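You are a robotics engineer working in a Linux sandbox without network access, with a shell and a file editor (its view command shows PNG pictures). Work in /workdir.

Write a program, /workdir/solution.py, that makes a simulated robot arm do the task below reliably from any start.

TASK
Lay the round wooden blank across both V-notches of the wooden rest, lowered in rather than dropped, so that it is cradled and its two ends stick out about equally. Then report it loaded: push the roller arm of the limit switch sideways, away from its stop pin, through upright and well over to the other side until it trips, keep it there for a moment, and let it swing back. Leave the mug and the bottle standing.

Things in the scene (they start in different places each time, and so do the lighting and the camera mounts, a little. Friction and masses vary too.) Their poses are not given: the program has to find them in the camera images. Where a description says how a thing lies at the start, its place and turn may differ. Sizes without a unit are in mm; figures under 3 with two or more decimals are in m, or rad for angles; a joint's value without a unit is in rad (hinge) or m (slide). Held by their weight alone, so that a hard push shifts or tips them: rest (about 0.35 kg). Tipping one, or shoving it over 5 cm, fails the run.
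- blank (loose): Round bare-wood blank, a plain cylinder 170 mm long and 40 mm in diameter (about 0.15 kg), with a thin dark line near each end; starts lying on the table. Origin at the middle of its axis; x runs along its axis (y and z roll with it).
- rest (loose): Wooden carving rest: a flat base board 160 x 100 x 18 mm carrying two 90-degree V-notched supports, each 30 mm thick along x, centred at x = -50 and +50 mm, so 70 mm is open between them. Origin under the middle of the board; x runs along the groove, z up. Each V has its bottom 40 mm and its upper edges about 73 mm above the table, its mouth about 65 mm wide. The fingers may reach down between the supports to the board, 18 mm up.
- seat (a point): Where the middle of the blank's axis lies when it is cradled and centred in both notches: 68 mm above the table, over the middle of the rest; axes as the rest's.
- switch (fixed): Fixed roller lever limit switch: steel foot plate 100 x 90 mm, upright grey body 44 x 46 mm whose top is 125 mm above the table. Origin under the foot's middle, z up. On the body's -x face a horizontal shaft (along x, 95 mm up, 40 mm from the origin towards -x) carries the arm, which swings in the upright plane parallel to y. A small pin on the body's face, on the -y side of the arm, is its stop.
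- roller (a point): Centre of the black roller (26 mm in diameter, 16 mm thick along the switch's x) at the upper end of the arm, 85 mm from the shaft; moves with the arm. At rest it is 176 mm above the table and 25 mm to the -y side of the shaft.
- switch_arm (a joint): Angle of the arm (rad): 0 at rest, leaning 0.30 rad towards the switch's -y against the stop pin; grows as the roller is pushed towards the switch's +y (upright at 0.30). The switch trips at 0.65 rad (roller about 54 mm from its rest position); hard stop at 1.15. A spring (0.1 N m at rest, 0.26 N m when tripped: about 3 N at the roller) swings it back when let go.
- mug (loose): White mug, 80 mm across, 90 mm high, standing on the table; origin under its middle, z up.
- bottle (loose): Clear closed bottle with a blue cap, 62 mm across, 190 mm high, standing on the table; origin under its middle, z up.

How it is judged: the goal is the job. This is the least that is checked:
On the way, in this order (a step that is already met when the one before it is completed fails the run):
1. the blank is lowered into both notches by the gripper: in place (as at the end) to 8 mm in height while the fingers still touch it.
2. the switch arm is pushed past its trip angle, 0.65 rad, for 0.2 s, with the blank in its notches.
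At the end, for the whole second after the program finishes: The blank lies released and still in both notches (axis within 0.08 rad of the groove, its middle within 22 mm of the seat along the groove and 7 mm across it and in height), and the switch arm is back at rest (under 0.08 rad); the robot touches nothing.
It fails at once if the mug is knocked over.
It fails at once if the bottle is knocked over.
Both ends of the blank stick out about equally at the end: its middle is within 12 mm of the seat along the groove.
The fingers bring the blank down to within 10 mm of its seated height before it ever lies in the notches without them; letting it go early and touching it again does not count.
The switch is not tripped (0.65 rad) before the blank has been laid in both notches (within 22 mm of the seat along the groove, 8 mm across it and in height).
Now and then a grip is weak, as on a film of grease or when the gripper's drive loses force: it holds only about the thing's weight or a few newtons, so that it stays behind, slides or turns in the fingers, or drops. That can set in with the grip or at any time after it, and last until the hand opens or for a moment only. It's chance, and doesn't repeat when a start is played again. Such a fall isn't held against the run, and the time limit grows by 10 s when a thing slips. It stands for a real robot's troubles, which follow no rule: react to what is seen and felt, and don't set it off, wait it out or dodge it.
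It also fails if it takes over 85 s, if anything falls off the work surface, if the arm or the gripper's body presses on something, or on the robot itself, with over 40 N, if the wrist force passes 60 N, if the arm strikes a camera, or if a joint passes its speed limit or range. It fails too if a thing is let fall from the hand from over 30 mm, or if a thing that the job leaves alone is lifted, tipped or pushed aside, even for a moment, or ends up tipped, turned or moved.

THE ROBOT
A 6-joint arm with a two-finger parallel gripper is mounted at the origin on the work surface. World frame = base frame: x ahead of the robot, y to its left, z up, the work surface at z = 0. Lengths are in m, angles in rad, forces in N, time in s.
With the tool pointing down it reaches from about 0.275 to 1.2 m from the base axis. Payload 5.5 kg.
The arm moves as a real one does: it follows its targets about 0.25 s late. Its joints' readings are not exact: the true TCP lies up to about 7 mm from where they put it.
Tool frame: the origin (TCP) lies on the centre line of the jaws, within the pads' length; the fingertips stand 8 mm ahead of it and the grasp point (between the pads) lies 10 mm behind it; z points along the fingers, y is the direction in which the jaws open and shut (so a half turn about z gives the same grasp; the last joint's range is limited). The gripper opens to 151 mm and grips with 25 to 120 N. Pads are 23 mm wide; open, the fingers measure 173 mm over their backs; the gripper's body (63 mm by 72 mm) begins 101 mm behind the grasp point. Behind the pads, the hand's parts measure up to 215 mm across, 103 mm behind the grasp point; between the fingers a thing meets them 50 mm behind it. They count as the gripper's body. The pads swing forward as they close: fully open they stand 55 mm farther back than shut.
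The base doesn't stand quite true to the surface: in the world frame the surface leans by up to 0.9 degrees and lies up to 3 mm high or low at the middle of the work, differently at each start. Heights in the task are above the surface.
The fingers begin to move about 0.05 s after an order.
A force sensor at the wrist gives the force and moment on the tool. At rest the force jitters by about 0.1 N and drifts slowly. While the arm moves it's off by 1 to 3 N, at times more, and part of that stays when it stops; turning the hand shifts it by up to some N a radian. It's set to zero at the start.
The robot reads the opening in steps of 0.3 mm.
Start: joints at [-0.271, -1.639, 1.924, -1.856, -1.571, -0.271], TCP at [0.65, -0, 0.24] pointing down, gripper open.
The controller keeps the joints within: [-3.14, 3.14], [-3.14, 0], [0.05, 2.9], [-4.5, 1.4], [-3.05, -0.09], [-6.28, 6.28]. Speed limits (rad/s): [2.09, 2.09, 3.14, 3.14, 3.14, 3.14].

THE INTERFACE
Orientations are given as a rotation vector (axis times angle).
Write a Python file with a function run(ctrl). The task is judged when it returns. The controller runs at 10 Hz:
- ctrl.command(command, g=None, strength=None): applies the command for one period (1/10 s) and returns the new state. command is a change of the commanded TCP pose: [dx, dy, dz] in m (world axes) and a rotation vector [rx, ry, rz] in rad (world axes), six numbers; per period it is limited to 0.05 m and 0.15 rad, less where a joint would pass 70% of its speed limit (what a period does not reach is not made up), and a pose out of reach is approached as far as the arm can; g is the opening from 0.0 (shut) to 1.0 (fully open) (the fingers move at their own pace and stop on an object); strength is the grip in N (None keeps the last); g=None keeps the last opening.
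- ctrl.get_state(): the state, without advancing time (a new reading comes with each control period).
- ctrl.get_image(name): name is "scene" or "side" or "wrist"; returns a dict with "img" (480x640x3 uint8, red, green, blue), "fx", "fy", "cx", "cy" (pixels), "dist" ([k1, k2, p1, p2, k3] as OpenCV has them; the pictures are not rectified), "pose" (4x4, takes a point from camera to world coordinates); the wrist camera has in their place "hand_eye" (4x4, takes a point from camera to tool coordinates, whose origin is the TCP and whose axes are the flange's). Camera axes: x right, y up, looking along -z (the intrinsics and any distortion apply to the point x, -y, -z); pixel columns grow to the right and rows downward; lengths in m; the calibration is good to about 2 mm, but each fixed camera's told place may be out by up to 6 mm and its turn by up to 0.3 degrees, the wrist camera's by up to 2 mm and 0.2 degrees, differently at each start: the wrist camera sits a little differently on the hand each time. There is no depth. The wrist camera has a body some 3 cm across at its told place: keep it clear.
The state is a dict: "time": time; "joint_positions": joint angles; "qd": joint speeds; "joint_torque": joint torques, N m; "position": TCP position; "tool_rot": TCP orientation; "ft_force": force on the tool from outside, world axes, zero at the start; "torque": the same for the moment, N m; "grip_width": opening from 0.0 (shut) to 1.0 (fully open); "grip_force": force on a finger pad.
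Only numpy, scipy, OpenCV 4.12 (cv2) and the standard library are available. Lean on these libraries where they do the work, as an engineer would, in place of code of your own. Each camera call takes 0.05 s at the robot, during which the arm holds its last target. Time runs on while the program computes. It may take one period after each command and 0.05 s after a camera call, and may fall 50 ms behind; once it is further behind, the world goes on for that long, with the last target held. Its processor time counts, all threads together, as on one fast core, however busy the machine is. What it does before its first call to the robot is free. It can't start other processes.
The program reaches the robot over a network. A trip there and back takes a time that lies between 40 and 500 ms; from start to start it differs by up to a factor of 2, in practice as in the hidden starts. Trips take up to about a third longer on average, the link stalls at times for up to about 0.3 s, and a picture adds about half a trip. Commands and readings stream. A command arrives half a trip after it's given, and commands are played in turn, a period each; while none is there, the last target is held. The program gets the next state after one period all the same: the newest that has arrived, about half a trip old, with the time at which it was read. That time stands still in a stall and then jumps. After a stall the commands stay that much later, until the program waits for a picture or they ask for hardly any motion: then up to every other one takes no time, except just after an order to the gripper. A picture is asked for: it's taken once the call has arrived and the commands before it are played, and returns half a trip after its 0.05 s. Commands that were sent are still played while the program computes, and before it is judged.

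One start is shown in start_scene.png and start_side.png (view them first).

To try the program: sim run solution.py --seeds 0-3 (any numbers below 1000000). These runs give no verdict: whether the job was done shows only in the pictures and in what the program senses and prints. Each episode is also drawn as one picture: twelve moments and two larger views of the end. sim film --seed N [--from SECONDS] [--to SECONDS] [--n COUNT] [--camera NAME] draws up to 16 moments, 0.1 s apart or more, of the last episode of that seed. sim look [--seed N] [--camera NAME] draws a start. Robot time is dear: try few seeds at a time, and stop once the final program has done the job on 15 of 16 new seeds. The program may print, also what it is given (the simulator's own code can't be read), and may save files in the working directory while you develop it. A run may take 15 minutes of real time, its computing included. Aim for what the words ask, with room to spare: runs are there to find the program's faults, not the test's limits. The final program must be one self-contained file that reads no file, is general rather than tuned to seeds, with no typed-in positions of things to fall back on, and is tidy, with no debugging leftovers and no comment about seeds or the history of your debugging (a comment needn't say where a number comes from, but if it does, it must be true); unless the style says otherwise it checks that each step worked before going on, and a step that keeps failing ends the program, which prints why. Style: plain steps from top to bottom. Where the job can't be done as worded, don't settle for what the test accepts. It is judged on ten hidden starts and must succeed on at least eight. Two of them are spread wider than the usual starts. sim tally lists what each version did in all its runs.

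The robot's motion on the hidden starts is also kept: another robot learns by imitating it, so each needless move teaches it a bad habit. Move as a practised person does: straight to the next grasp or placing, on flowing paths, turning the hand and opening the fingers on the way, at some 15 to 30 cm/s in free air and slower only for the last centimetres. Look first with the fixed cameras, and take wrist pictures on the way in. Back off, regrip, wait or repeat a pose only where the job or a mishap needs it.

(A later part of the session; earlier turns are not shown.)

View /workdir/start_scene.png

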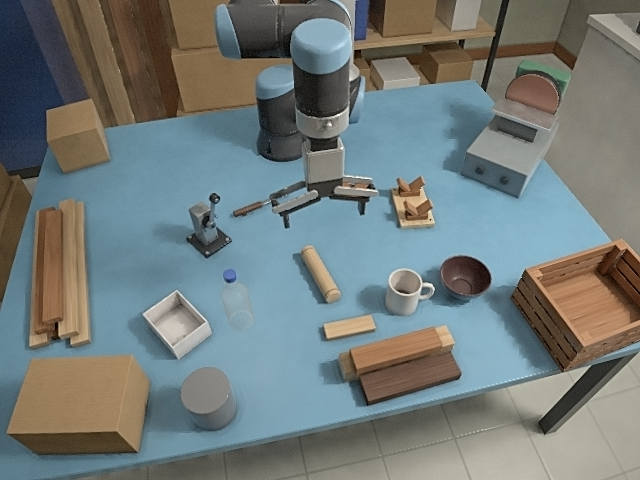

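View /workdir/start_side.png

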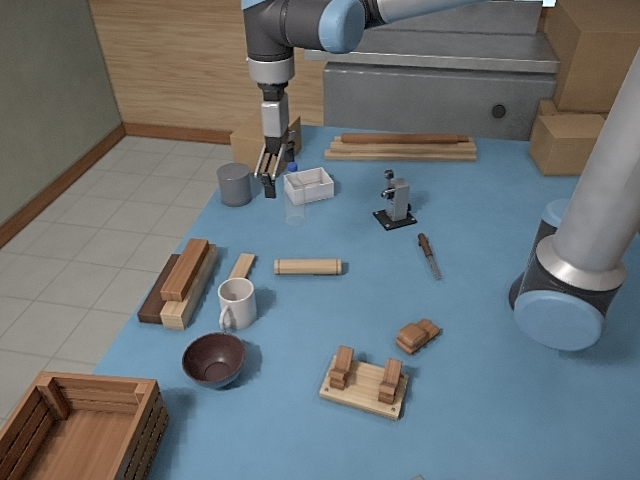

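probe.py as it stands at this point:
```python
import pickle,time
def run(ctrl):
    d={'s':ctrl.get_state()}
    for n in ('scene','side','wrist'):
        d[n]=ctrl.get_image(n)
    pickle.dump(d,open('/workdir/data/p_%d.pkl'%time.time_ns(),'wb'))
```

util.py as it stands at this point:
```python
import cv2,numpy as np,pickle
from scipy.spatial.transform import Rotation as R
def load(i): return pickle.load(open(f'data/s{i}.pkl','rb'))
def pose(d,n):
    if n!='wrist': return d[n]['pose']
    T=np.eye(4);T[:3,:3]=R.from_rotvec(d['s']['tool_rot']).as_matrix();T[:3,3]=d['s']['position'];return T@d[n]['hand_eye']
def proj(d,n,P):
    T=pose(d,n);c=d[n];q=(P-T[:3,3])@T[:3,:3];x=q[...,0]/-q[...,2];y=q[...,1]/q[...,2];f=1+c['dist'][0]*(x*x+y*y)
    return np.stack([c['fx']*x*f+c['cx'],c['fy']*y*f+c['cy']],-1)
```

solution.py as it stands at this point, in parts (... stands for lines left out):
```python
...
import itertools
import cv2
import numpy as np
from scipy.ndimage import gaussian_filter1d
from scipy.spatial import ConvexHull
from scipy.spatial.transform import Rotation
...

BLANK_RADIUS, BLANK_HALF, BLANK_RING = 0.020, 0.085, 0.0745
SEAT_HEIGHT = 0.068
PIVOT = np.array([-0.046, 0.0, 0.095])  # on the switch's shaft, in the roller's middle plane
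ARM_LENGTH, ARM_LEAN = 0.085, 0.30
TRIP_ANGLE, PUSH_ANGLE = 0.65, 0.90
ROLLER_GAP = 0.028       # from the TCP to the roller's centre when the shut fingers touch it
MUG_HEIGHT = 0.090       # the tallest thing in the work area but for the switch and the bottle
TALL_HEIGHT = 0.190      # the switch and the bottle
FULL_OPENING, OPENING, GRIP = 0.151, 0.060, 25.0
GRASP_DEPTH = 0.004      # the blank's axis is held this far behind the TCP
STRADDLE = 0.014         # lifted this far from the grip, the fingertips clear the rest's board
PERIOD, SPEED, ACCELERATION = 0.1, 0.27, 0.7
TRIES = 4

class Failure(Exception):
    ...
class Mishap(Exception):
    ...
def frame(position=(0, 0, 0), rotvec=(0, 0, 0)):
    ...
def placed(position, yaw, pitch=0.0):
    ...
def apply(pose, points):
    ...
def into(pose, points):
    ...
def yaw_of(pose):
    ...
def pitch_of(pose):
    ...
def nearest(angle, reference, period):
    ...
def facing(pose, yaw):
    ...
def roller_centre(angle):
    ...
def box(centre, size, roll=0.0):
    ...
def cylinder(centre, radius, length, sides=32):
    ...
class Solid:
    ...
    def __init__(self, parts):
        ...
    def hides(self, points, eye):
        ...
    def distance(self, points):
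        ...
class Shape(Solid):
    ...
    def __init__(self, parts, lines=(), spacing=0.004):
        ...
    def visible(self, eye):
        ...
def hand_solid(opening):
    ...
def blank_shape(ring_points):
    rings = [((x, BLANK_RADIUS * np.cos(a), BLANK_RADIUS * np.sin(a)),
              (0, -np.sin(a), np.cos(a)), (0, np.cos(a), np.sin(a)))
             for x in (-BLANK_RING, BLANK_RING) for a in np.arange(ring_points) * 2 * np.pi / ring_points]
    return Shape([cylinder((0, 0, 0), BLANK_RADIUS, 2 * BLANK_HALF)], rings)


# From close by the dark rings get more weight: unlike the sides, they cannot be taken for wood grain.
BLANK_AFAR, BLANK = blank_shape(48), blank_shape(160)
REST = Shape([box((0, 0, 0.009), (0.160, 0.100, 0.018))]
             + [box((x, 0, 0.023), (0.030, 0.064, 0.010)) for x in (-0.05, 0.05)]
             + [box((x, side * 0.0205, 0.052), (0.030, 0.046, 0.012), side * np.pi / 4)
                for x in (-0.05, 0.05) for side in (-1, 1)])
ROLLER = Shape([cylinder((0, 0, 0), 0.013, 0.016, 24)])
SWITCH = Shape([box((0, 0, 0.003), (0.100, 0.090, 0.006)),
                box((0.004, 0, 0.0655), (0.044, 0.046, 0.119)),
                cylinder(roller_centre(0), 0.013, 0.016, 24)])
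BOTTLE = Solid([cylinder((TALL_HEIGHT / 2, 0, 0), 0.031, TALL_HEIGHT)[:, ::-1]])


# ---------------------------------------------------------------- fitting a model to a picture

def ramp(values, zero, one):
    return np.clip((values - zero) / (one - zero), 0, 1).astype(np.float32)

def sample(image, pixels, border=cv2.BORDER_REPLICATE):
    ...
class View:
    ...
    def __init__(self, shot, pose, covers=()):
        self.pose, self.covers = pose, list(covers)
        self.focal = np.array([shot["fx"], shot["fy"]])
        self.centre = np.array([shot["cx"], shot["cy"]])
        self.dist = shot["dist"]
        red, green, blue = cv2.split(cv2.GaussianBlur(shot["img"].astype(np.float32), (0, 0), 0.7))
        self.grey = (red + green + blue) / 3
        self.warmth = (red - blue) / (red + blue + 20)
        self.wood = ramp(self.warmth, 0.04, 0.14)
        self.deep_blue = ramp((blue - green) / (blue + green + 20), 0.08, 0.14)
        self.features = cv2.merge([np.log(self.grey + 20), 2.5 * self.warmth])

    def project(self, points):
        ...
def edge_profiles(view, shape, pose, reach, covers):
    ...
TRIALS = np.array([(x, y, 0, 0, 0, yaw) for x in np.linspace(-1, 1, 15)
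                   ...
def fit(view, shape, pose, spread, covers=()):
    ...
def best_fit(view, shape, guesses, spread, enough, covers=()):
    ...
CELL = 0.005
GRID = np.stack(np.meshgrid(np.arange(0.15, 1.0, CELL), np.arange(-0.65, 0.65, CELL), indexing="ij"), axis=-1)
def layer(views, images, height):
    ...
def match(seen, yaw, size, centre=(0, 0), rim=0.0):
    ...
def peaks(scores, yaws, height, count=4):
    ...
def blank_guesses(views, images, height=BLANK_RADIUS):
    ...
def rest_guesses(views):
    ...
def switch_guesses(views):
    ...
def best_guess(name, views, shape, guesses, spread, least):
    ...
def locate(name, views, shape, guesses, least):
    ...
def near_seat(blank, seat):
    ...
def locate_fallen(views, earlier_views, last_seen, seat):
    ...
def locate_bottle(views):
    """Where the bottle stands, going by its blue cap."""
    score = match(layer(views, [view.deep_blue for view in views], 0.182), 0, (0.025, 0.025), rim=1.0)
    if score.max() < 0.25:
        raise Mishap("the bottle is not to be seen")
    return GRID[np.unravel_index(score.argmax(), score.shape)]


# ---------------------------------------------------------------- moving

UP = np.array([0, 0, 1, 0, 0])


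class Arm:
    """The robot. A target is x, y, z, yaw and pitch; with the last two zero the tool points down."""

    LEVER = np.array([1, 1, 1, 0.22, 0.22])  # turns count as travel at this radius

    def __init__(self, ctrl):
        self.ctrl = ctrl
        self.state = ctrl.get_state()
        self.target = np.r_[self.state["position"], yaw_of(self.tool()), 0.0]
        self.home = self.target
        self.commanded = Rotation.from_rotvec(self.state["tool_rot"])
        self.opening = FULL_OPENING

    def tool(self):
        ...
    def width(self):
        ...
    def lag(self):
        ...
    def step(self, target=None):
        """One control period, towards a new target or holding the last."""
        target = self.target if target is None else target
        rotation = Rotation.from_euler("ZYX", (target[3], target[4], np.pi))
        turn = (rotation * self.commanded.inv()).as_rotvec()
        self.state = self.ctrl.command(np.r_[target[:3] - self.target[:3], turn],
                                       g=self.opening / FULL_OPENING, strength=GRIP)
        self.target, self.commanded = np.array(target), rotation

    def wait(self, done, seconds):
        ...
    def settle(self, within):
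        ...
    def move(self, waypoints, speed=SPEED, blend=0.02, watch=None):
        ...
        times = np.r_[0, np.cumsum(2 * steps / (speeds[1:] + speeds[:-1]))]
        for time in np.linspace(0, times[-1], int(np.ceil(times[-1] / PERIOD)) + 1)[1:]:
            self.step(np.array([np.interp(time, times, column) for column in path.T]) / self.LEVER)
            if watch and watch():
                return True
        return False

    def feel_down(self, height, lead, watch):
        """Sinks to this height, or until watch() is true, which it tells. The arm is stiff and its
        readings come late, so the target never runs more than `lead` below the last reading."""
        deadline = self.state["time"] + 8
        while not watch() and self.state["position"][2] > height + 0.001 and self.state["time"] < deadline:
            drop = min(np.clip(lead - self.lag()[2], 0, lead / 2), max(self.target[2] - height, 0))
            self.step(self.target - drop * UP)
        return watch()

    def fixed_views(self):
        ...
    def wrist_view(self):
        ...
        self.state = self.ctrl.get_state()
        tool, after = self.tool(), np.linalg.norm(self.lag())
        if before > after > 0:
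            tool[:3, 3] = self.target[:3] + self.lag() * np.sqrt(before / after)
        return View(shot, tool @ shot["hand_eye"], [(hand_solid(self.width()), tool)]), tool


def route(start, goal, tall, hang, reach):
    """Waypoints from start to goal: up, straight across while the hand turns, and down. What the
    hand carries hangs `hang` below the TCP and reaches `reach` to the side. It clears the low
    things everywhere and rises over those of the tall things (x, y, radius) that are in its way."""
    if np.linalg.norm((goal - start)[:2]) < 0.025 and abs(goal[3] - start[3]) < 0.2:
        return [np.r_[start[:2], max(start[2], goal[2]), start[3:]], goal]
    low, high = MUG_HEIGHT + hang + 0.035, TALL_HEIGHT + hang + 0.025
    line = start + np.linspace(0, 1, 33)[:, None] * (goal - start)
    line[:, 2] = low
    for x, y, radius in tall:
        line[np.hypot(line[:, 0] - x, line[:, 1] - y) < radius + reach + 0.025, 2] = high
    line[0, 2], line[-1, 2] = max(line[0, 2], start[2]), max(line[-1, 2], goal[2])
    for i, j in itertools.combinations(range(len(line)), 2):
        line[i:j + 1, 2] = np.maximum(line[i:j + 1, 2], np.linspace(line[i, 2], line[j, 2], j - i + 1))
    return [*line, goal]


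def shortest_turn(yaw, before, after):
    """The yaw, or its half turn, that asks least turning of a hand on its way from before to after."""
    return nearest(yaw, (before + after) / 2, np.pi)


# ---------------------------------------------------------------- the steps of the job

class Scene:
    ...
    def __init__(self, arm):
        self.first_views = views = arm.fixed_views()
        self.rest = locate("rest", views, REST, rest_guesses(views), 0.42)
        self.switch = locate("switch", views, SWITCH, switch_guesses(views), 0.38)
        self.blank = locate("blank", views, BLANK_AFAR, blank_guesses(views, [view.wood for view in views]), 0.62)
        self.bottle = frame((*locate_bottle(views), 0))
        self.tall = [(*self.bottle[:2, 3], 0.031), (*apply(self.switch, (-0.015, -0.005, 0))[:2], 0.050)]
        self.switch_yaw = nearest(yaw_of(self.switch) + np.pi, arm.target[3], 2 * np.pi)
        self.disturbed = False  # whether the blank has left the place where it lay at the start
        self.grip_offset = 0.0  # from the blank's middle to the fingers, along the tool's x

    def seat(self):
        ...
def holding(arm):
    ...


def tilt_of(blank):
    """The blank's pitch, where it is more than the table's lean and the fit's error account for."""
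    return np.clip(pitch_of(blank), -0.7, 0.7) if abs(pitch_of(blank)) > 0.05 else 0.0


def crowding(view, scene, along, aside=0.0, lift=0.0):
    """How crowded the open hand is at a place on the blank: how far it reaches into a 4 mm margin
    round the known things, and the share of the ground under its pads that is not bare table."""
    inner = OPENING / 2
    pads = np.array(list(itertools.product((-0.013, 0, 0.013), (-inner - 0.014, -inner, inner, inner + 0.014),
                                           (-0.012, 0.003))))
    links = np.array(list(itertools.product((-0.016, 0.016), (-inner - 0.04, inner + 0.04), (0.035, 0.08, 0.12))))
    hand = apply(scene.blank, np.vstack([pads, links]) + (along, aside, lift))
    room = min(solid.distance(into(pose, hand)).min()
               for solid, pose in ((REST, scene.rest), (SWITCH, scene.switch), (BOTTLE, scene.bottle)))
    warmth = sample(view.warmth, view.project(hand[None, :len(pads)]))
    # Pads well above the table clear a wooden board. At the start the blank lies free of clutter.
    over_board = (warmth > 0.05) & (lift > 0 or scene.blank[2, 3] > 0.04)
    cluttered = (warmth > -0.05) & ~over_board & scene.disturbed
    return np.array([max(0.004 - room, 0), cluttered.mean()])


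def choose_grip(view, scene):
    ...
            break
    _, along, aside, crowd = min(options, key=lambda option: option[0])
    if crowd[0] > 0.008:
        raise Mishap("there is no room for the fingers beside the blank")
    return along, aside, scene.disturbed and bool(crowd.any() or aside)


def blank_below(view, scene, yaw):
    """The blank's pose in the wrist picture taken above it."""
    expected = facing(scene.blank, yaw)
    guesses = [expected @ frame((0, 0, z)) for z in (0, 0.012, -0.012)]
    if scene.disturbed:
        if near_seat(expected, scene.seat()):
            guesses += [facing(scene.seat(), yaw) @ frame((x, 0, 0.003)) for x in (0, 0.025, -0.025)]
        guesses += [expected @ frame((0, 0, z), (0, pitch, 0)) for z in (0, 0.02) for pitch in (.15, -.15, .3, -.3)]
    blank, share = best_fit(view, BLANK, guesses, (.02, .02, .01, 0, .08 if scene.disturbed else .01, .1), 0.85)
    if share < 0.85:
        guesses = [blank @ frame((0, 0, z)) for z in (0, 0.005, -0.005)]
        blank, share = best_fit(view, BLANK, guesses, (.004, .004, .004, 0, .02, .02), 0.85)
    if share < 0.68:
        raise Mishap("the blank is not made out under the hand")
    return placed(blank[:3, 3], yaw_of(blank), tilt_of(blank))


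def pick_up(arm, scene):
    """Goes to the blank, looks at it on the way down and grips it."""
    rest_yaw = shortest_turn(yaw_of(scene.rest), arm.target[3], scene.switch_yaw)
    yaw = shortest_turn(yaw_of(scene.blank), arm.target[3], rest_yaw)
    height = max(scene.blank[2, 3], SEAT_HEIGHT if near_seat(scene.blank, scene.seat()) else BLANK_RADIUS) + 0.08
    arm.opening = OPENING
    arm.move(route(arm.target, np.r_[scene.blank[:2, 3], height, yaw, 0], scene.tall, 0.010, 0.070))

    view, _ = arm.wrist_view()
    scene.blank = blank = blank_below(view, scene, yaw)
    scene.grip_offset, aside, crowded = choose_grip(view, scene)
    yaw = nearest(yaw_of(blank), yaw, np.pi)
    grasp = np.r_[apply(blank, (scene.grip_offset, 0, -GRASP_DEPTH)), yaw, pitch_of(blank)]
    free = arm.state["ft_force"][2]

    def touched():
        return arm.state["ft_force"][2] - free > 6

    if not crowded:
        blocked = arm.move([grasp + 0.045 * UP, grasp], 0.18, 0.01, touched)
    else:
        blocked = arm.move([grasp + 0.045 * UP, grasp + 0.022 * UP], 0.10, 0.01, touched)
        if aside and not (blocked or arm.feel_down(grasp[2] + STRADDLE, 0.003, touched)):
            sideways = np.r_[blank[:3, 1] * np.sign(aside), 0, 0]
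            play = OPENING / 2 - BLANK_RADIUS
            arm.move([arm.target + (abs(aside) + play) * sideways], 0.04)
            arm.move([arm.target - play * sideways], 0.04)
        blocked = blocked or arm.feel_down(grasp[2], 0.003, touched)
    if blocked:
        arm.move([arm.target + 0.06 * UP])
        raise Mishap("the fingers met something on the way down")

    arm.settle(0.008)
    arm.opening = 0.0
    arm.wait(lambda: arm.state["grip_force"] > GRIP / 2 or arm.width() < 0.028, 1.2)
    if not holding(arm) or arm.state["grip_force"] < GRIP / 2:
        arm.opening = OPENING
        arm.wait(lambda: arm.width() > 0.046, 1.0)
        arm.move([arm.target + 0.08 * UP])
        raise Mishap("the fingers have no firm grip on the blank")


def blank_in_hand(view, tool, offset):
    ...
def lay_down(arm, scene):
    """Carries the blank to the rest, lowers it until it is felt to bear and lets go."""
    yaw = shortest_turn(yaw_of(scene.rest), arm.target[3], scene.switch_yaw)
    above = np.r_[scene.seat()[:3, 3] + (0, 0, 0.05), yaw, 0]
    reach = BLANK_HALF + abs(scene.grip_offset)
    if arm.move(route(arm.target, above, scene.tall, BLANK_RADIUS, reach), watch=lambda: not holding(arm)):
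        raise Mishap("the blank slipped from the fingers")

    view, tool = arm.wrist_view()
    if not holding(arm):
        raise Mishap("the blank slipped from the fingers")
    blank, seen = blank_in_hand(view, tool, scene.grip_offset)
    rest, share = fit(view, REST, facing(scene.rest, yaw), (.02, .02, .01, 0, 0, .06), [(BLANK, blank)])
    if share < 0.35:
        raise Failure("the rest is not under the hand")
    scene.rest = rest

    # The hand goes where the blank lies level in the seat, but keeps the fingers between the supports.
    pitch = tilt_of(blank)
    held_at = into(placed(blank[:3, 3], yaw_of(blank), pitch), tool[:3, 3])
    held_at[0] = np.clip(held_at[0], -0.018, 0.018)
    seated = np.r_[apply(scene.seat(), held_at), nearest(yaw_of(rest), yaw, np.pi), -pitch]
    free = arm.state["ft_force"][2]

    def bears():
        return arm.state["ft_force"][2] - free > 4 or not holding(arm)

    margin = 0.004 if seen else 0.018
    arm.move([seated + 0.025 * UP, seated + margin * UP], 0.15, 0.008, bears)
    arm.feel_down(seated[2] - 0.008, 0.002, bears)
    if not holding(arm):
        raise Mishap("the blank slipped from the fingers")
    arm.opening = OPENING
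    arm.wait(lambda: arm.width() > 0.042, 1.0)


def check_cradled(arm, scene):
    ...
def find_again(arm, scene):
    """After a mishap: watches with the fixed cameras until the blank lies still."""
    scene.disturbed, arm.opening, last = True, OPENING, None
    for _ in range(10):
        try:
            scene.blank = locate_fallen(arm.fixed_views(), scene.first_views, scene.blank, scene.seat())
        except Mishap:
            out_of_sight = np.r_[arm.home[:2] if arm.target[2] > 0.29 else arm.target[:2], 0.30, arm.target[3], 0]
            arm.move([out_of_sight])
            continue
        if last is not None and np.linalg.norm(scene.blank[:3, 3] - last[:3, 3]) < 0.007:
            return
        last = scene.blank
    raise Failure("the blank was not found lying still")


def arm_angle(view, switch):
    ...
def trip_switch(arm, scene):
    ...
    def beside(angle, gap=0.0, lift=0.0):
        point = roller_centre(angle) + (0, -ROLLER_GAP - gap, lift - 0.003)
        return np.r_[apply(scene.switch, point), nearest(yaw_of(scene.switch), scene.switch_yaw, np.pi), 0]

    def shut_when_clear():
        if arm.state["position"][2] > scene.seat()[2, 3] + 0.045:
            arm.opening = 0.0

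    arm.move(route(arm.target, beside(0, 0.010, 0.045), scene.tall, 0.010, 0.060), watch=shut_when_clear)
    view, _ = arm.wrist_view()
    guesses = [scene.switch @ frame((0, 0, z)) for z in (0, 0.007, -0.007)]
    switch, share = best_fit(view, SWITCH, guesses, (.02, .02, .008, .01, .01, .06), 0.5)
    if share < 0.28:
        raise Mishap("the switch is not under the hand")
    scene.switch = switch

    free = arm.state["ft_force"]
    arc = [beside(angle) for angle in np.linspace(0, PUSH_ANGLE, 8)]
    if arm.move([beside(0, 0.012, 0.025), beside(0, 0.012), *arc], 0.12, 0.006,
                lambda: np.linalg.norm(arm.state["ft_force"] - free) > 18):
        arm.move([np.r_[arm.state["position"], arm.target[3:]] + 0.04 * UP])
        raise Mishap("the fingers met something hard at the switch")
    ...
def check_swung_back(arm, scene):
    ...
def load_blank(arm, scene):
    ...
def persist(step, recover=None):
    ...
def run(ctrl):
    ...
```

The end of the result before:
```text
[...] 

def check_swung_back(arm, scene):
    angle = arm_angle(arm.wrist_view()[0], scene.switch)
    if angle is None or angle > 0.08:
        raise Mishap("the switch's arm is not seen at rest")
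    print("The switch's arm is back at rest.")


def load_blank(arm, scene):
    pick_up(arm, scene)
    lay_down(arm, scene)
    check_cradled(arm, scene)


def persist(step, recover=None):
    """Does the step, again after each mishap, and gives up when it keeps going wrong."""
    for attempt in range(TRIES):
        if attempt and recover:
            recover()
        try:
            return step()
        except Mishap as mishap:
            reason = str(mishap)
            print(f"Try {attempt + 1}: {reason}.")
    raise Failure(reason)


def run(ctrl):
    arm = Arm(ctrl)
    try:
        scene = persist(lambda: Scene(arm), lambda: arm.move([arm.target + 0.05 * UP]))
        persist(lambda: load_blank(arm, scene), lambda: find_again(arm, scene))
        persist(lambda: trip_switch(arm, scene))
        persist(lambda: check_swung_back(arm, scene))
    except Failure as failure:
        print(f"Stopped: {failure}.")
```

```bash
cd /workdir; python3 - <<'E'
s=open('dev_solution.py').read()
def rep(a,b,n=1):
    global s
    assert s.count(a)==n,(a,s.count(a))
    s=s.replace(a,b)
rep('''    def feel_down(''','''    def halt(self):
        """Takes back the travel that the arm still lags behind, and lets it come to rest."""
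        self.step(self.target + np.r_[self.lag() * min(1, 0.04 / (np.linalg.norm(self.lag()) + 1e-9)), 0, 0])
        self.wait(lambda: False, 0.6)

    def feel_down(''')
rep('self.state["time"] + 8','self.state["time"] + 15')
rep('''        arm.move([arm.target + 0.06 * UP])
''','''        arm.halt()
        arm.move([arm.target + 0.06 * UP])
''')
rep('''    arm.move([seated + 0.025 * UP, seated + margin * UP], 0.15, 0.008, bears)
''','''    if arm.move([seated + 0.025 * UP, seated + margin * UP], 0.15, 0.008, bears):
        arm.halt()
''')
rep('''        arm.move([np.r_[arm.state["position"], arm.target[3:]] + 0.04 * UP])
''','''        arm.halt()
        arm.move([arm.target + 0.04 * UP])
''')
rep("# the tallest thing in the work area but for the switch and the bottle","# every move across the table clears this height")
rep("# the switch and the bottle","# the switch and the bottle, cleared where they are in the way")
rep("out_of_sight = np.r_[arm.home[:2] if arm.target[2] > 0.29 else arm.target[:2], 0.30, arm.target[3], 0]\n            arm.move([out_of_sight])",
"# The hand may hide it: first raise the hand, then take it back to where it started.\n            place = arm.home[:2] if arm.target[2] > 0.29 else arm.target[:2]\n            arm.move([np.r_[place, 0.30, arm.target[3], 0]])")
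open('dev_solution.py','w').write(s)
open('solution.py','w').write(''.join(l for l in s.splitlines(True) if '#DEV' not in l))
E
sim run solution.py --seeds 100-107 | sed 's/peaks (.*): //' | grep -v printed
```

```text
seed 100: ran (20.82 s, 0.69 s of it while the program computed)
  {'wrist_N': 13.58, 'joint_speed': 0.21}
    The blank is cradled, 0.2 mm from centred.
    The switch was tripped with 4.6 N, its arm at 0.83 rad.
    The switch's arm is back at rest.
seed 101: ran (20.91 s, 0.56 s of it while the program computed)
  {'wrist_N': 19.1, 'joint_speed': 0.26}
    The blank is cradled, 0.2 mm from centred.
    The switch was tripped with 4.3 N, its arm at 0.84 rad.
    The switch's arm is back at rest.
seed 102: ran (20.21 s, 0.65 s of it while the program computed)
  {'wrist_N': 18.57, 'joint_speed': 0.28}
    The blank is cradled, 0.0 mm from centred.
    The switch was tripped with 3.8 N, its arm at 0.83 rad.
    The switch's arm is back at rest.
seed 103: ran (20.65 s, 0.68 s of it while the program computed)
  {'wrist_N': 17.09, 'joint_speed': 0.31}
    The blank is cradled, 0.6 mm from centred.
    The switch was tripped with 4.4 N, its arm at 0.88 rad.
    The switch's arm is back at rest.
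seed 104: ran (20.94 s, 0.64 s of it while the program computed)
  {'wrist_N': 17.06, 'joint_speed': 0.26}
    The blank is cradled, 0.2 mm from centred.
    The switch was tripped with 5.0 N, its arm at 0.90 rad.
    The switch's arm is back at rest.
seed 105: stopped at 2.98 s: the force at the wrist passed 60 N (2.98 s, 0.53 s of it while the program computed)
  {'wrist_N': 65.64, 'joint_speed': 0.19}
seed 106: ran (21.31 s, 0.7 s of it while the program computed)
  {'wrist_N': 22.6, 'joint_speed': 0.25}
    The blank is cradled, 0.0 mm from centred.
    The switch was tripped with 4.1 N, its arm at 0.83 rad.
    The switch's arm is back at rest.
seed 107: ran (24.32 s, 1.58 s of it while the program computed)
  {'wrist_N': 20.12, 'joint_speed': 0.33}
    Try 1: the blank slipped from the fingers.
    The blank is cradled, 0.3 mm from centred.
    The switch was tripped with 2.8 N, its arm at 0.86 rad.
    The switch's arm is back at rest.
seed 100 drawn, picture: /workdir/pics/film_56_100.png
seed 101 drawn, picture: /workdir/pics/film_56_101.png
seed 102 drawn, picture: /workdir/pics/film_56_102.png
seed 103 drawn, picture: /workdir/pics/film_56_103.png
seed 104 drawn, picture: /workdir/pics/film_56_104.png
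seed 105 drawn, picture: /workdir/pics/film_56_105.png
seed 106 drawn, picture: /workdir/pics/film_56_106.png
seed 107 drawn, picture: /workdir/pics/film_56_107.png
8 run
```

```bash
cd /workdir; sim film --seed 105 --from 1.2 --to 3 --n 6 --camera side; sim look --seed 105
```

View /workdir/pics/film_56_105.png

```text
picture: /workdir/pics/part_0_105.png
picture: /workdir/pics/look_10.png
```

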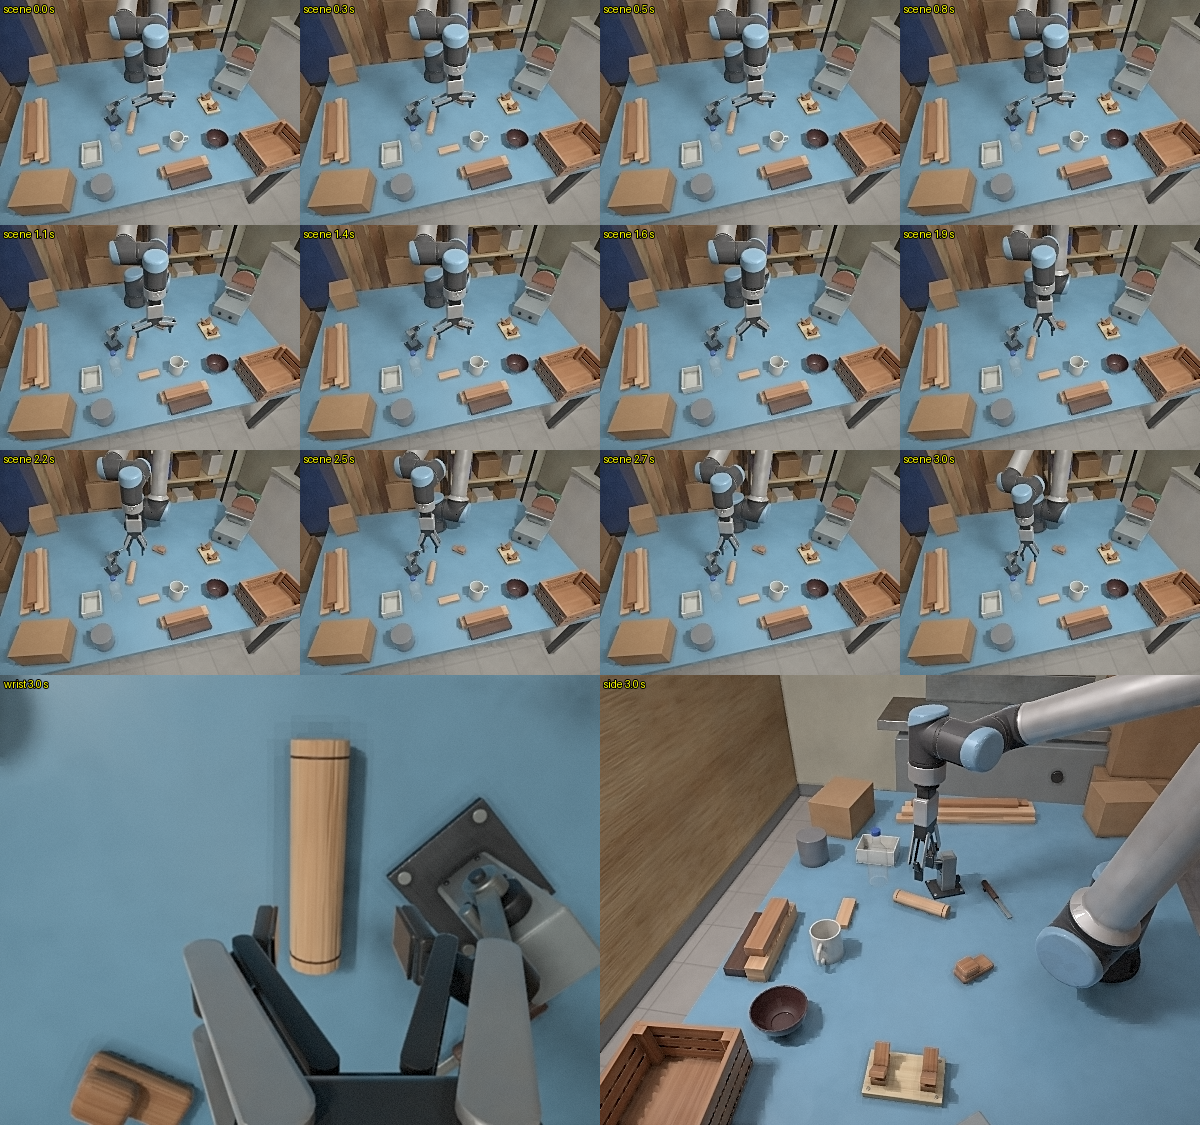

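```bash
cd /workdir; for s in 105 $(seq 30 69); do sim run probe.py --seeds $s >/dev/null; mv data/p_* data/s$s.pkl; done
python3 - <<'E'
s=open('dev_solution.py').read()
def rep(a,b,n=1):
    global s
    assert s.count(a)==n,(a,s.count(a))
    s=s.replace(a,b)
rep('''BOTTLE = Solid([cylinder((TALL_HEIGHT / 2, 0, 0), 0.031, TALL_HEIGHT)[:, ::-1]])
''','''
# For keeping clear: points on the tall things, and the space that the open pads, their links and
# the gripper's body sweep on their way in along the tool's axis.
SWITCH_POINTS = np.vstack([SWITCH.points] + [box(centre, (0.016, 0.020, 0.020))
                                             for centre in np.linspace(PIVOT, roller_centre(0), 6)[:-1]])
BOTTLE_POINTS = np.vstack([cylinder((z, 0, 0), 0.031 if z < 0.16 else 0.018, 0.01)[:, ::-1]
                           for z in np.arange(0.025, TALL_HEIGHT, 0.02)])
SWEEP = Solid([box((0, 0, front - 0.2), (x, y, 0.4))
               for x, y, front in ((0.024, OPENING + 0.028, 0.004), (0.032, OPENING + 0.070, -0.040),
                                   (0.072, 0.072, -0.110))])
''')
rep('''        self.deep_blue =''','''        self.pale = ramp(self.warmth, -0.11, -0.06) * (1 - self.wood) * (self.grey > 70)
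        self.deep_blue =''')
rep('''    return GRID[np.unravel_index(score.argmax(), score.shape)]
''','''    return GRID[np.unravel_index(score.argmax(), score.shape)]


def pale_points(views):
    """Points at the height of the mug's rim where both cameras see something white or grey."""
    both = np.uint8(layer(views, [view.pale for view in views], MUG_HEIGHT - 0.008) > 0.8)
    cells = GRID[cv2.morphologyEx(both, cv2.MORPH_OPEN, np.ones((2, 2), np.uint8)) > 0]
    return np.column_stack([cells, np.full(len(cells), MUG_HEIGHT)])
''')
rep('''UP = np.array([0, 0, 1, 0, 0])
''','''# A target for the hand is x, y, z, yaw, pitch and roll. With pitch and roll zero it points down.
UP = np.array([0, 0, 1, 0, 0, 0])


def tool_pose(target):
    return placed(target[:3], *target[3:5]) @ frame(rotvec=(np.pi + target[5], 0, 0))


def backed(target, distance):
    """The target drawn back along the tool's axis."""
    return np.r_[apply(tool_pose(target), (0, 0, -distance)), target[3:]]
''')
rep('"""The robot. A target is x, y, z, yaw and pitch; with the last two zero the tool points down."""','"""The robot, with its commanded target and its latest state."""')
rep("0.22, 0.22])","0.22, 0.22, 0.22])")
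rep("yaw_of(self.tool()), 0.0]","yaw_of(self.tool()), 0, 0]")
rep('Rotation.from_euler("ZYX", (target[3], target[4], np.pi))','Rotation.from_matrix(tool_pose(target)[:3, :3])')
rep("+ 1e-9)), 0, 0])","+ 1e-9)), 0, 0, 0])")
a=s.index("def route(");b=s.index("def shortest_turn")
s=s[:a]+'''def route(start, goal, tall, hang, reach):
    """Waypoints from start to goal: out along the tool's axis, straight across while the hand turns,
    and in. What the hand carries hangs `hang` below the TCP and reaches `reach` to the side. It clears
    the low things everywhere and rises over those of the tall things (x, y, radius) in its way."""
    if np.linalg.norm((goal - start)[:2]) < 0.025 and np.abs(goal - start)[3:].max() < 0.07:
        return [backed(start, max(goal[2] - start[2], 0)), goal]

    def safe_height(target):
        near = any(np.hypot(target[0] - x, target[1] - y) < radius + reach + 0.025 for x, y, radius in tall)
        return hang + (TALL_HEIGHT + 0.025 if near else MUG_HEIGHT + 0.035)

    line = np.linspace(*(backed(end, max(safe_height(end) - end[2], 0)) for end in (start, goal)), 33)
    line[1:-1, 2] = [safe_height(target) for target in line[1:-1]]
    for i, j in itertools.combinations(range(len(line)), 2):
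        line[i:j + 1, 2] = np.maximum(line[i:j + 1, 2], np.linspace(line[i, 2], line[j, 2], j - i + 1))
    return [*line, goal]


'''+s[b:]
rep('''        self.bottle = frame((*locate_bottle(views), 0))
        self.tall = [(*self.bottle[:2, 3], 0.031), (*apply(self.switch, (-0.015, -0.005, 0))[:2], 0.050)]
''','''        bottle = locate_bottle(views)
        self.tall = [(*bottle, 0.031), (*apply(self.switch, (-0.015, -0.005, 0))[:2], 0.050)]
        self.tall_points = np.vstack([apply(self.switch, SWITCH_POINTS), BOTTLE_POINTS + (*bottle, 0)])
        self.pale_points = pale_points(views)
''')
a=s.index("def crowding(");b=s.index("def blank_below")
s=s[:a]+'''def grip_on(blank, yaw, roll, along=0.0):
    """The target that grips a blank at this pose, with the hand leaning by `roll` about its axis.
    A leaning hand grips less deep, to keep its lower fingertip off the table."""
    blank = facing(blank, yaw)
    on_axis = np.r_[apply(blank, (along, 0, 0)), nearest(yaw_of(blank), yaw, np.pi), tilt_of(blank), roll]
    return backed(on_axis, 0.012 * abs(roll) - GRASP_DEPTH)


def room_for(target, points):
    """The least gap between the points and the open hand on its way in to the target."""
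    return SWEEP.distance(into(tool_pose(target), points)).min(initial=1.0)


def choose_lean(scene, blank, yaw, along=0.0):
    """The least roll that keeps the hand well away from what stands beside a blank at this pose."""
    def cost(roll):
        grip = grip_on(blank, yaw, roll, along)
        return (0.02 * abs(roll) + 2 * max(0.018 - room_for(grip, scene.tall_points), 0)
                + max(0.008 - room_for(grip, scene.pale_points), 0))
    return min(np.arange(-6, 7) * 0.05, key=cost)


def crowding(view, scene, grip, lift=0.0):
    """How crowded the open hand is at a grip: how far it reaches into a 4 mm margin round the known
    things, and the share of the ground under its pads that is not bare table."""
    inner = OPENING / 2
    pads = apply(tool_pose(grip + lift * UP), list(itertools.product(
        (-0.013, 0, 0.013), (-inner - 0.014, -inner, inner, inner + 0.014), (0.007, -0.007))))
    room = min(REST.distance(into(scene.rest, pads)).min(), room_for(grip + lift * UP, scene.tall_points))
    warmth = sample(view.warmth, view.project(pads[None]))
    # Pads well above the table clear a wooden board. Only a fallen blank lies against unknown things.
    over_board = (warmth > 0.05) & (lift > 0 or scene.blank[2, 3] > 0.04)
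    cluttered = (warmth > -0.05) & ~over_board & scene.disturbed
    return np.array([max(0.004 - room, 0), cluttered.mean()])


def choose_grip(view, scene, yaw, roll):
    """Where along the blank to grip, nearest its middle; how far to roll it aside first, if it
    lies against something low; and whether the fingers must feel their way down."""
    options = []
    for along in sorted(np.arange(-10, 11) * 0.004, key=abs):
        for aside in (0, -0.025, 0.025) if scene.disturbed and scene.blank[2, 3] < 0.04 else (0,):
            crowd = crowding(view, scene, grip_on(scene.blank @ frame((0, aside, 0)), yaw, roll, along))
            if aside:
                crowd += crowding(view, scene, grip_on(scene.blank, yaw, roll, along), STRADDLE)
            options.append((abs(along) + 2 * abs(aside) + crowd @ (20, 0.2), along, aside, crowd))
        if options[0][0] == 0:
            break
    _, along, aside, crowd = min(options, key=lambda option: option[0])
    print("grip", along, aside, crowd, "roll", roll)  #DEV
    if crowd[0] > 0.008:
        raise Mishap("there is no room for the fingers beside the blank")
    return along, aside, bool(crowd.any() or aside)


'''+s[b:]
a=s.index("    height = max(scene.blank[2, 3]");b=s.index('    free = arm.state["ft_force"][2]\n\n    def touched')
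s=s[:a]+'''    roll = choose_lean(scene, scene.blank, yaw)
    grasp = grip_on(scene.blank, yaw, roll)
    tight = room_for(grasp, scene.tall_points) < 0.012 or near_seat(scene.blank, scene.seat())
    above = np.r_[backed(grasp, 0.085)[:4], 0, roll]
    if tight:
        above = backed(above, max(0.165 - above[2], 0))
    arm.opening = OPENING
    arm.move(route(arm.target, above, scene.tall, 0.010, 0.070))

    view, _ = arm.wrist_view()
    scene.blank = blank = blank_below(view, scene, yaw)
    scene.grip_offset, aside, crowded = choose_grip(view, scene, yaw, roll)
    grasp = grip_on(blank, yaw, roll, scene.grip_offset)
    lined_up = backed(grasp, max(arm.target[2] - grasp[2] - 0.03, 0.03))
'''+s[b:]
rep("arm.move([grasp + 0.045 * UP, grasp], 0.18","arm.move([lined_up, grasp], 0.18")
rep("arm.move([grasp + 0.045 * UP, grasp + 0.022 * UP]","arm.move([lined_up, grasp + 0.022 * UP]")
rep("np.sign(aside), 0, 0]","np.sign(aside), 0, 0, 0]")
rep("arm.move([arm.target + 0.06 * UP])","arm.move([backed(arm.target, 0.06)])")
rep("arm.move([arm.target + 0.08 * UP])","arm.move([backed(arm.target, 0.08)])")
rep('''    above = np.r_[scene.seat()[:3, 3] + (0, 0, 0.05), yaw, 0]
''','''    along = np.clip(scene.grip_offset, -0.018, 0.018)
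    roll = choose_lean(scene, scene.seat(), yaw, along)
    print("rest roll", roll)  #DEV
    above = backed(grip_on(scene.seat(), yaw, roll, along), 0.055)
''')
rep("yaw, np.pi), -pitch]","yaw, np.pi), -pitch, roll]")
rep("arm.move([seated + 0.025 * UP, seated","arm.move([backed(seated, 0.025), seated")
rep('''            place = arm.home[:2] if arm.target[2] > 0.29 else arm.target[:2]
            arm.move([np.r_[place, 0.30, arm.target[3], 0]])''','''            if arm.target[2] < 0.28:
                arm.move([backed(arm.target, 0.30 - arm.target[2])])
            else:
                arm.move([np.r_[arm.home[:2], arm.target[2:]]])''')
rep("scene.switch_yaw, np.pi), 0]","scene.switch_yaw, np.pi), 0, 0]")
open('dev_solution.py','w').write(s)
open('solution.py','w').write(''.join(l for l in s.splitlines(True) if '#DEV' not in l))
E
cat > t11.py <<'E'
from util import load
from solution import *
import time
class A:
    target=np.zeros(6)
    def __init__(s,d):s.d=d
    def fixed_views(s): return [View(s.d[n],s.d[n]['pose']) for n in ('scene','side')]
im=[]
for i in [105,*range(24),*range(30,70)]:
    t=time.process_time();d=load(i);S=Scene(A(d));o='%d %.2f '%(i,time.process_time()-t);show=False
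    for T in (S.blank,S.seat()):
        y=nearest(yaw_of(T),0,np.pi);r=choose_lean(S,T,y)
        f=lambda r:'(%4.0f %4.0f)'%tuple(1e3*room_for(grip_on(T,y,r),p) for p in (S.tall_points,S.pale_points))
        o+=' | %.2f %5.2f %4.0f '%(T[0,3],T[1,3],np.degrees(y))+f(0)+(' ROLL %.2f '%r+f(r) if r else '');show|=r!=0
    print(o,' sw %.2f %.2f %.0f'%(*S.switch[:2,3],np.degrees(S.switch_yaw)),len(S.pale_points))
    if show or i<2:
        v=S.first_views[0];a=d['scene']['img'][...,::-1].copy()
        for p in v.project(S.pale_points): a[int(p[1])%480,int(p[0])%640]=(0,0,255)
        for p in v.project(S.tall_points[::3]): a[int(p[1]),int(p[0])]=(0,255,0)
        a=cv2.resize(a[150:390,130:530],None,fx=1.5,fy=1.5);cv2.putText(a,str(i),(5,25),0,.8,(255,255,255),2);im.append(a)
while len(im)%3: im.append(im[0]*0)
cv2.imwrite('z.png',np.vstack([np.hstack(im[i:i+3]) for i in range(0,len(im),3)]))
E
OMP_NUM_THREADS=1 python3 t11.py
```

View /workdir/z.png

```text
105 0.43  | 0.49 -0.11  -16 (  -8  157) ROLL -0.20 (  19  157) | 0.43  0.44    3 ( 534   85)  sw 0.43 -0.22 26 980
0 0.42  | 0.47  0.08   51 ( 177  154) | 0.39 -0.25   -6 ( 175  258)  sw 0.39 0.42 4 701
1 0.41  | 0.46 -0.17  -46 (  97  217) | 0.60 -0.06   16 (  56  135)  sw 0.52 0.18 -58 857
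2 0.42  | 0.51  0.25  -42 ( 360  152) | 0.58 -0.07  -31 ( 127   47)  sw 0.50 -0.37 -41 1085
3 0.43  | 0.60 -0.10   10 (  35  129) | 0.56 -0.38  -24 (  94   76)  sw 0.50 0.23 2 976
4 0.43  | 0.49  0.22  -53 ( 252  107) | 0.45  0.06  -22 ( 156   75)  sw 0.41 -0.23 -2 897
5 0.43  | 0.52  0.13  -19 ( 116  143) | 0.50 -0.23    0 ( 105  104)  sw 0.53 0.40 -48 1163
6 0.42  | 0.44 -0.27  -11 ( 171   45) | 0.46  0.29  -12 ( 128   84)  sw 0.56 0.02 40 1088
7 0.42  | 0.54 -0.24  -33 (  93  104) | 0.54  0.03   22 ( 161  111)  sw 0.50 0.34 -26 991
8 0.43  | 0.44  0.33   37 ( 312  177) | 0.50 -0.37   -8 ( 154   15)  sw 0.63 -0.07 -28 1119
9 0.43  | 0.47 -0.35   12 ( 201  155) | 0.45  0.01   29 ( 117  136)  sw 0.40 0.26 -50 1292
10 0.42  | 0.47 -0.27  -31 ( 156   20) | 0.54  0.03   23 ( 121   28)  sw 0.52 0.34 -20 1045
11 0.41  | 0.55  0.35  -50 ( 121  170) | 0.52 -0.25  -26 ( 133   26)  sw 0.50 0.08 2 1476
12 0.42  | 0.59 -0.17  -11 ( 125   78) | 0.47  0.09  -26 ( 183    6)  sw 0.40 0.44 5 1088
13 0.41  | 0.43 -0.24  -15 ( 157  241) | 0.56  0.05  -34 ( 123   53)  sw 0.58 0.34 37 964
14 0.41  | 0.51  0.04   44 (  33   49) | 0.47 -0.40   14 ( 261    7) ROLL 0.05 ( 261    8)  sw 0.50 0.18 -49 998
15 0.43  | 0.46  0.21  -41 ( 120   36) | 0.56 -0.14  -11 (  88  137)  sw 0.63 0.09 39 837
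16 0.43  | 0.51  0.13   26 ( 174   50) | 0.41 -0.22   30 ( 319   23)  sw 0.44 0.41 28 1113
17 0.43  | 0.40  0.22  -22 ( 180  219) | 0.45 -0.46    7 ( 210   14)  sw 0.46 -0.13 11 1052
18 0.93  | 0.53  0.37  -47 ( 222  177) | 0.45 -0.36    5 ( 194  100)  sw 0.55 -0.02 27 1088
19 0.45  | 0.43  0.10  -42 ( 105   36) | 0.52 -0.28    3 ( 100   84)  sw 0.53 0.32 -7 874
20 0.50  | 0.38  0.28   11 ( 315  142) | 0.52 -0.41   33 ( 124   -1)  sw 0.56 -0.14 -26 959
21 0.45  | 0.57 -0.27  -37 (  75   87) | 0.46  0.41  -27 ( 119  166)  sw 0.51 0.14 18 936
22 0.51  | 0.56 -0.26   22 ( 105   36) | 0.40  0.32   23 ( 119  237)  sw 0.47 0.09 -51 1075
23 0.47  | 0.49  0.39  -21 ( 399  180) | 0.48  0.05  -19 ( 218   84)  sw 0.42 -0.28 -16 983
30 0.49  | 0.43 -0.38   15 ( 247  183) | 0.41  0.40  -27 ( 132  -10) ROLL -0.05 ( 132   -9)  sw 0.52 0.14 17 949
31 0.48  | 0.42 -0.44  -27 ( 319   20) | 0.45 -0.03  -22 ( 144   60)  sw 0.40 0.27 58 1468
32 0.47  | 0.56  0.25  -22 (  35   51) | 0.48 -0.24   12 ( 139   83)  sw 0.53 0.10 5 1512
33 0.54  | 0.57 -0.29  -12 (   7   63) ROLL 0.30 (  14   63) | 0.53  0.08    3 ( 187   59)  sw 0.46 0.39 -51 1007
34 0.48  | 0.40  0.34    6 ( 264   92) | 0.59 -0.30   28 (  68   40)  sw 0.64 -0.02 20 1145
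35 0.48  | 0.53 -0.36   38 ( 102   36) | 0.43  0.21   28 ( 186   92)  sw 0.47 -0.12 -41 1213
36 0.49  | 0.66  0.01  -19 (  60   38) | 0.54  0.38   26 ( 429  189)  sw 0.55 -0.24 -9 1032
37 0.47  | 0.40  0.28   33 ( 417  114) | 0.65  0.01  -30 (  54  128)  sw 0.57 -0.32 22 1027
38 0.46  | 0.54  0.17  -11 (  38   86) | 0.36 -0.22   -0 ( 132  174)  sw 0.47 0.04 -49 873
39 0.46  | 0.61  0.12  -23 ( 150   45) | 0.40  0.42  -19 ( 412  191)  sw 0.44 -0.17 18 929
40 0.48  | 0.52 -0.01  -59 ( 166   92) | 0.42  0.22  -11 ( 285  153)  sw 0.40 -0.38 -44 1405
Traceback (most recent call last):
  File "/workdir/t11.py", line 10, in <module>
    t=time.process_time();d=load(i);S=Scene(A(d));o='%d %.2f '%(i,time.process_time()-t);show=False
                                      ~~~~~^^^^^^
  File "/workdir/solution.py", line 587, in __init__
    self.blank = locate("blank", views, BLANK_AFAR, blank_guesses(views, [view.wood for view in views]), 0.62)
                 ~~~~~~^^^^^^^^^^^^^^^^^^^^^^^^^^^^^^^^^^^^^^^^^^^^^^^^^^^^^^^^^^^^^^^^^^^^^^^^^^^^^^^^^^^^^^^
  File "/workdir/solution.py", line 394, in locate
    poses, shares = best_guess(name, views, shape, guesses, (.015, .015, 0, 0, 0, .15), least)
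                    ~~~~~~~~~~^^^^^^^^^^^^^^^^^^^^^^^^^^^^^^^^^^^^^^^^^^^^^^^^^^^^^^^^^^^^^^^^
  File "/workdir/solution.py", line 388, in best_guess
    raise Mishap(f"the {name} is not to be seen")
solution.Mishap: the blank is not to be seen
```

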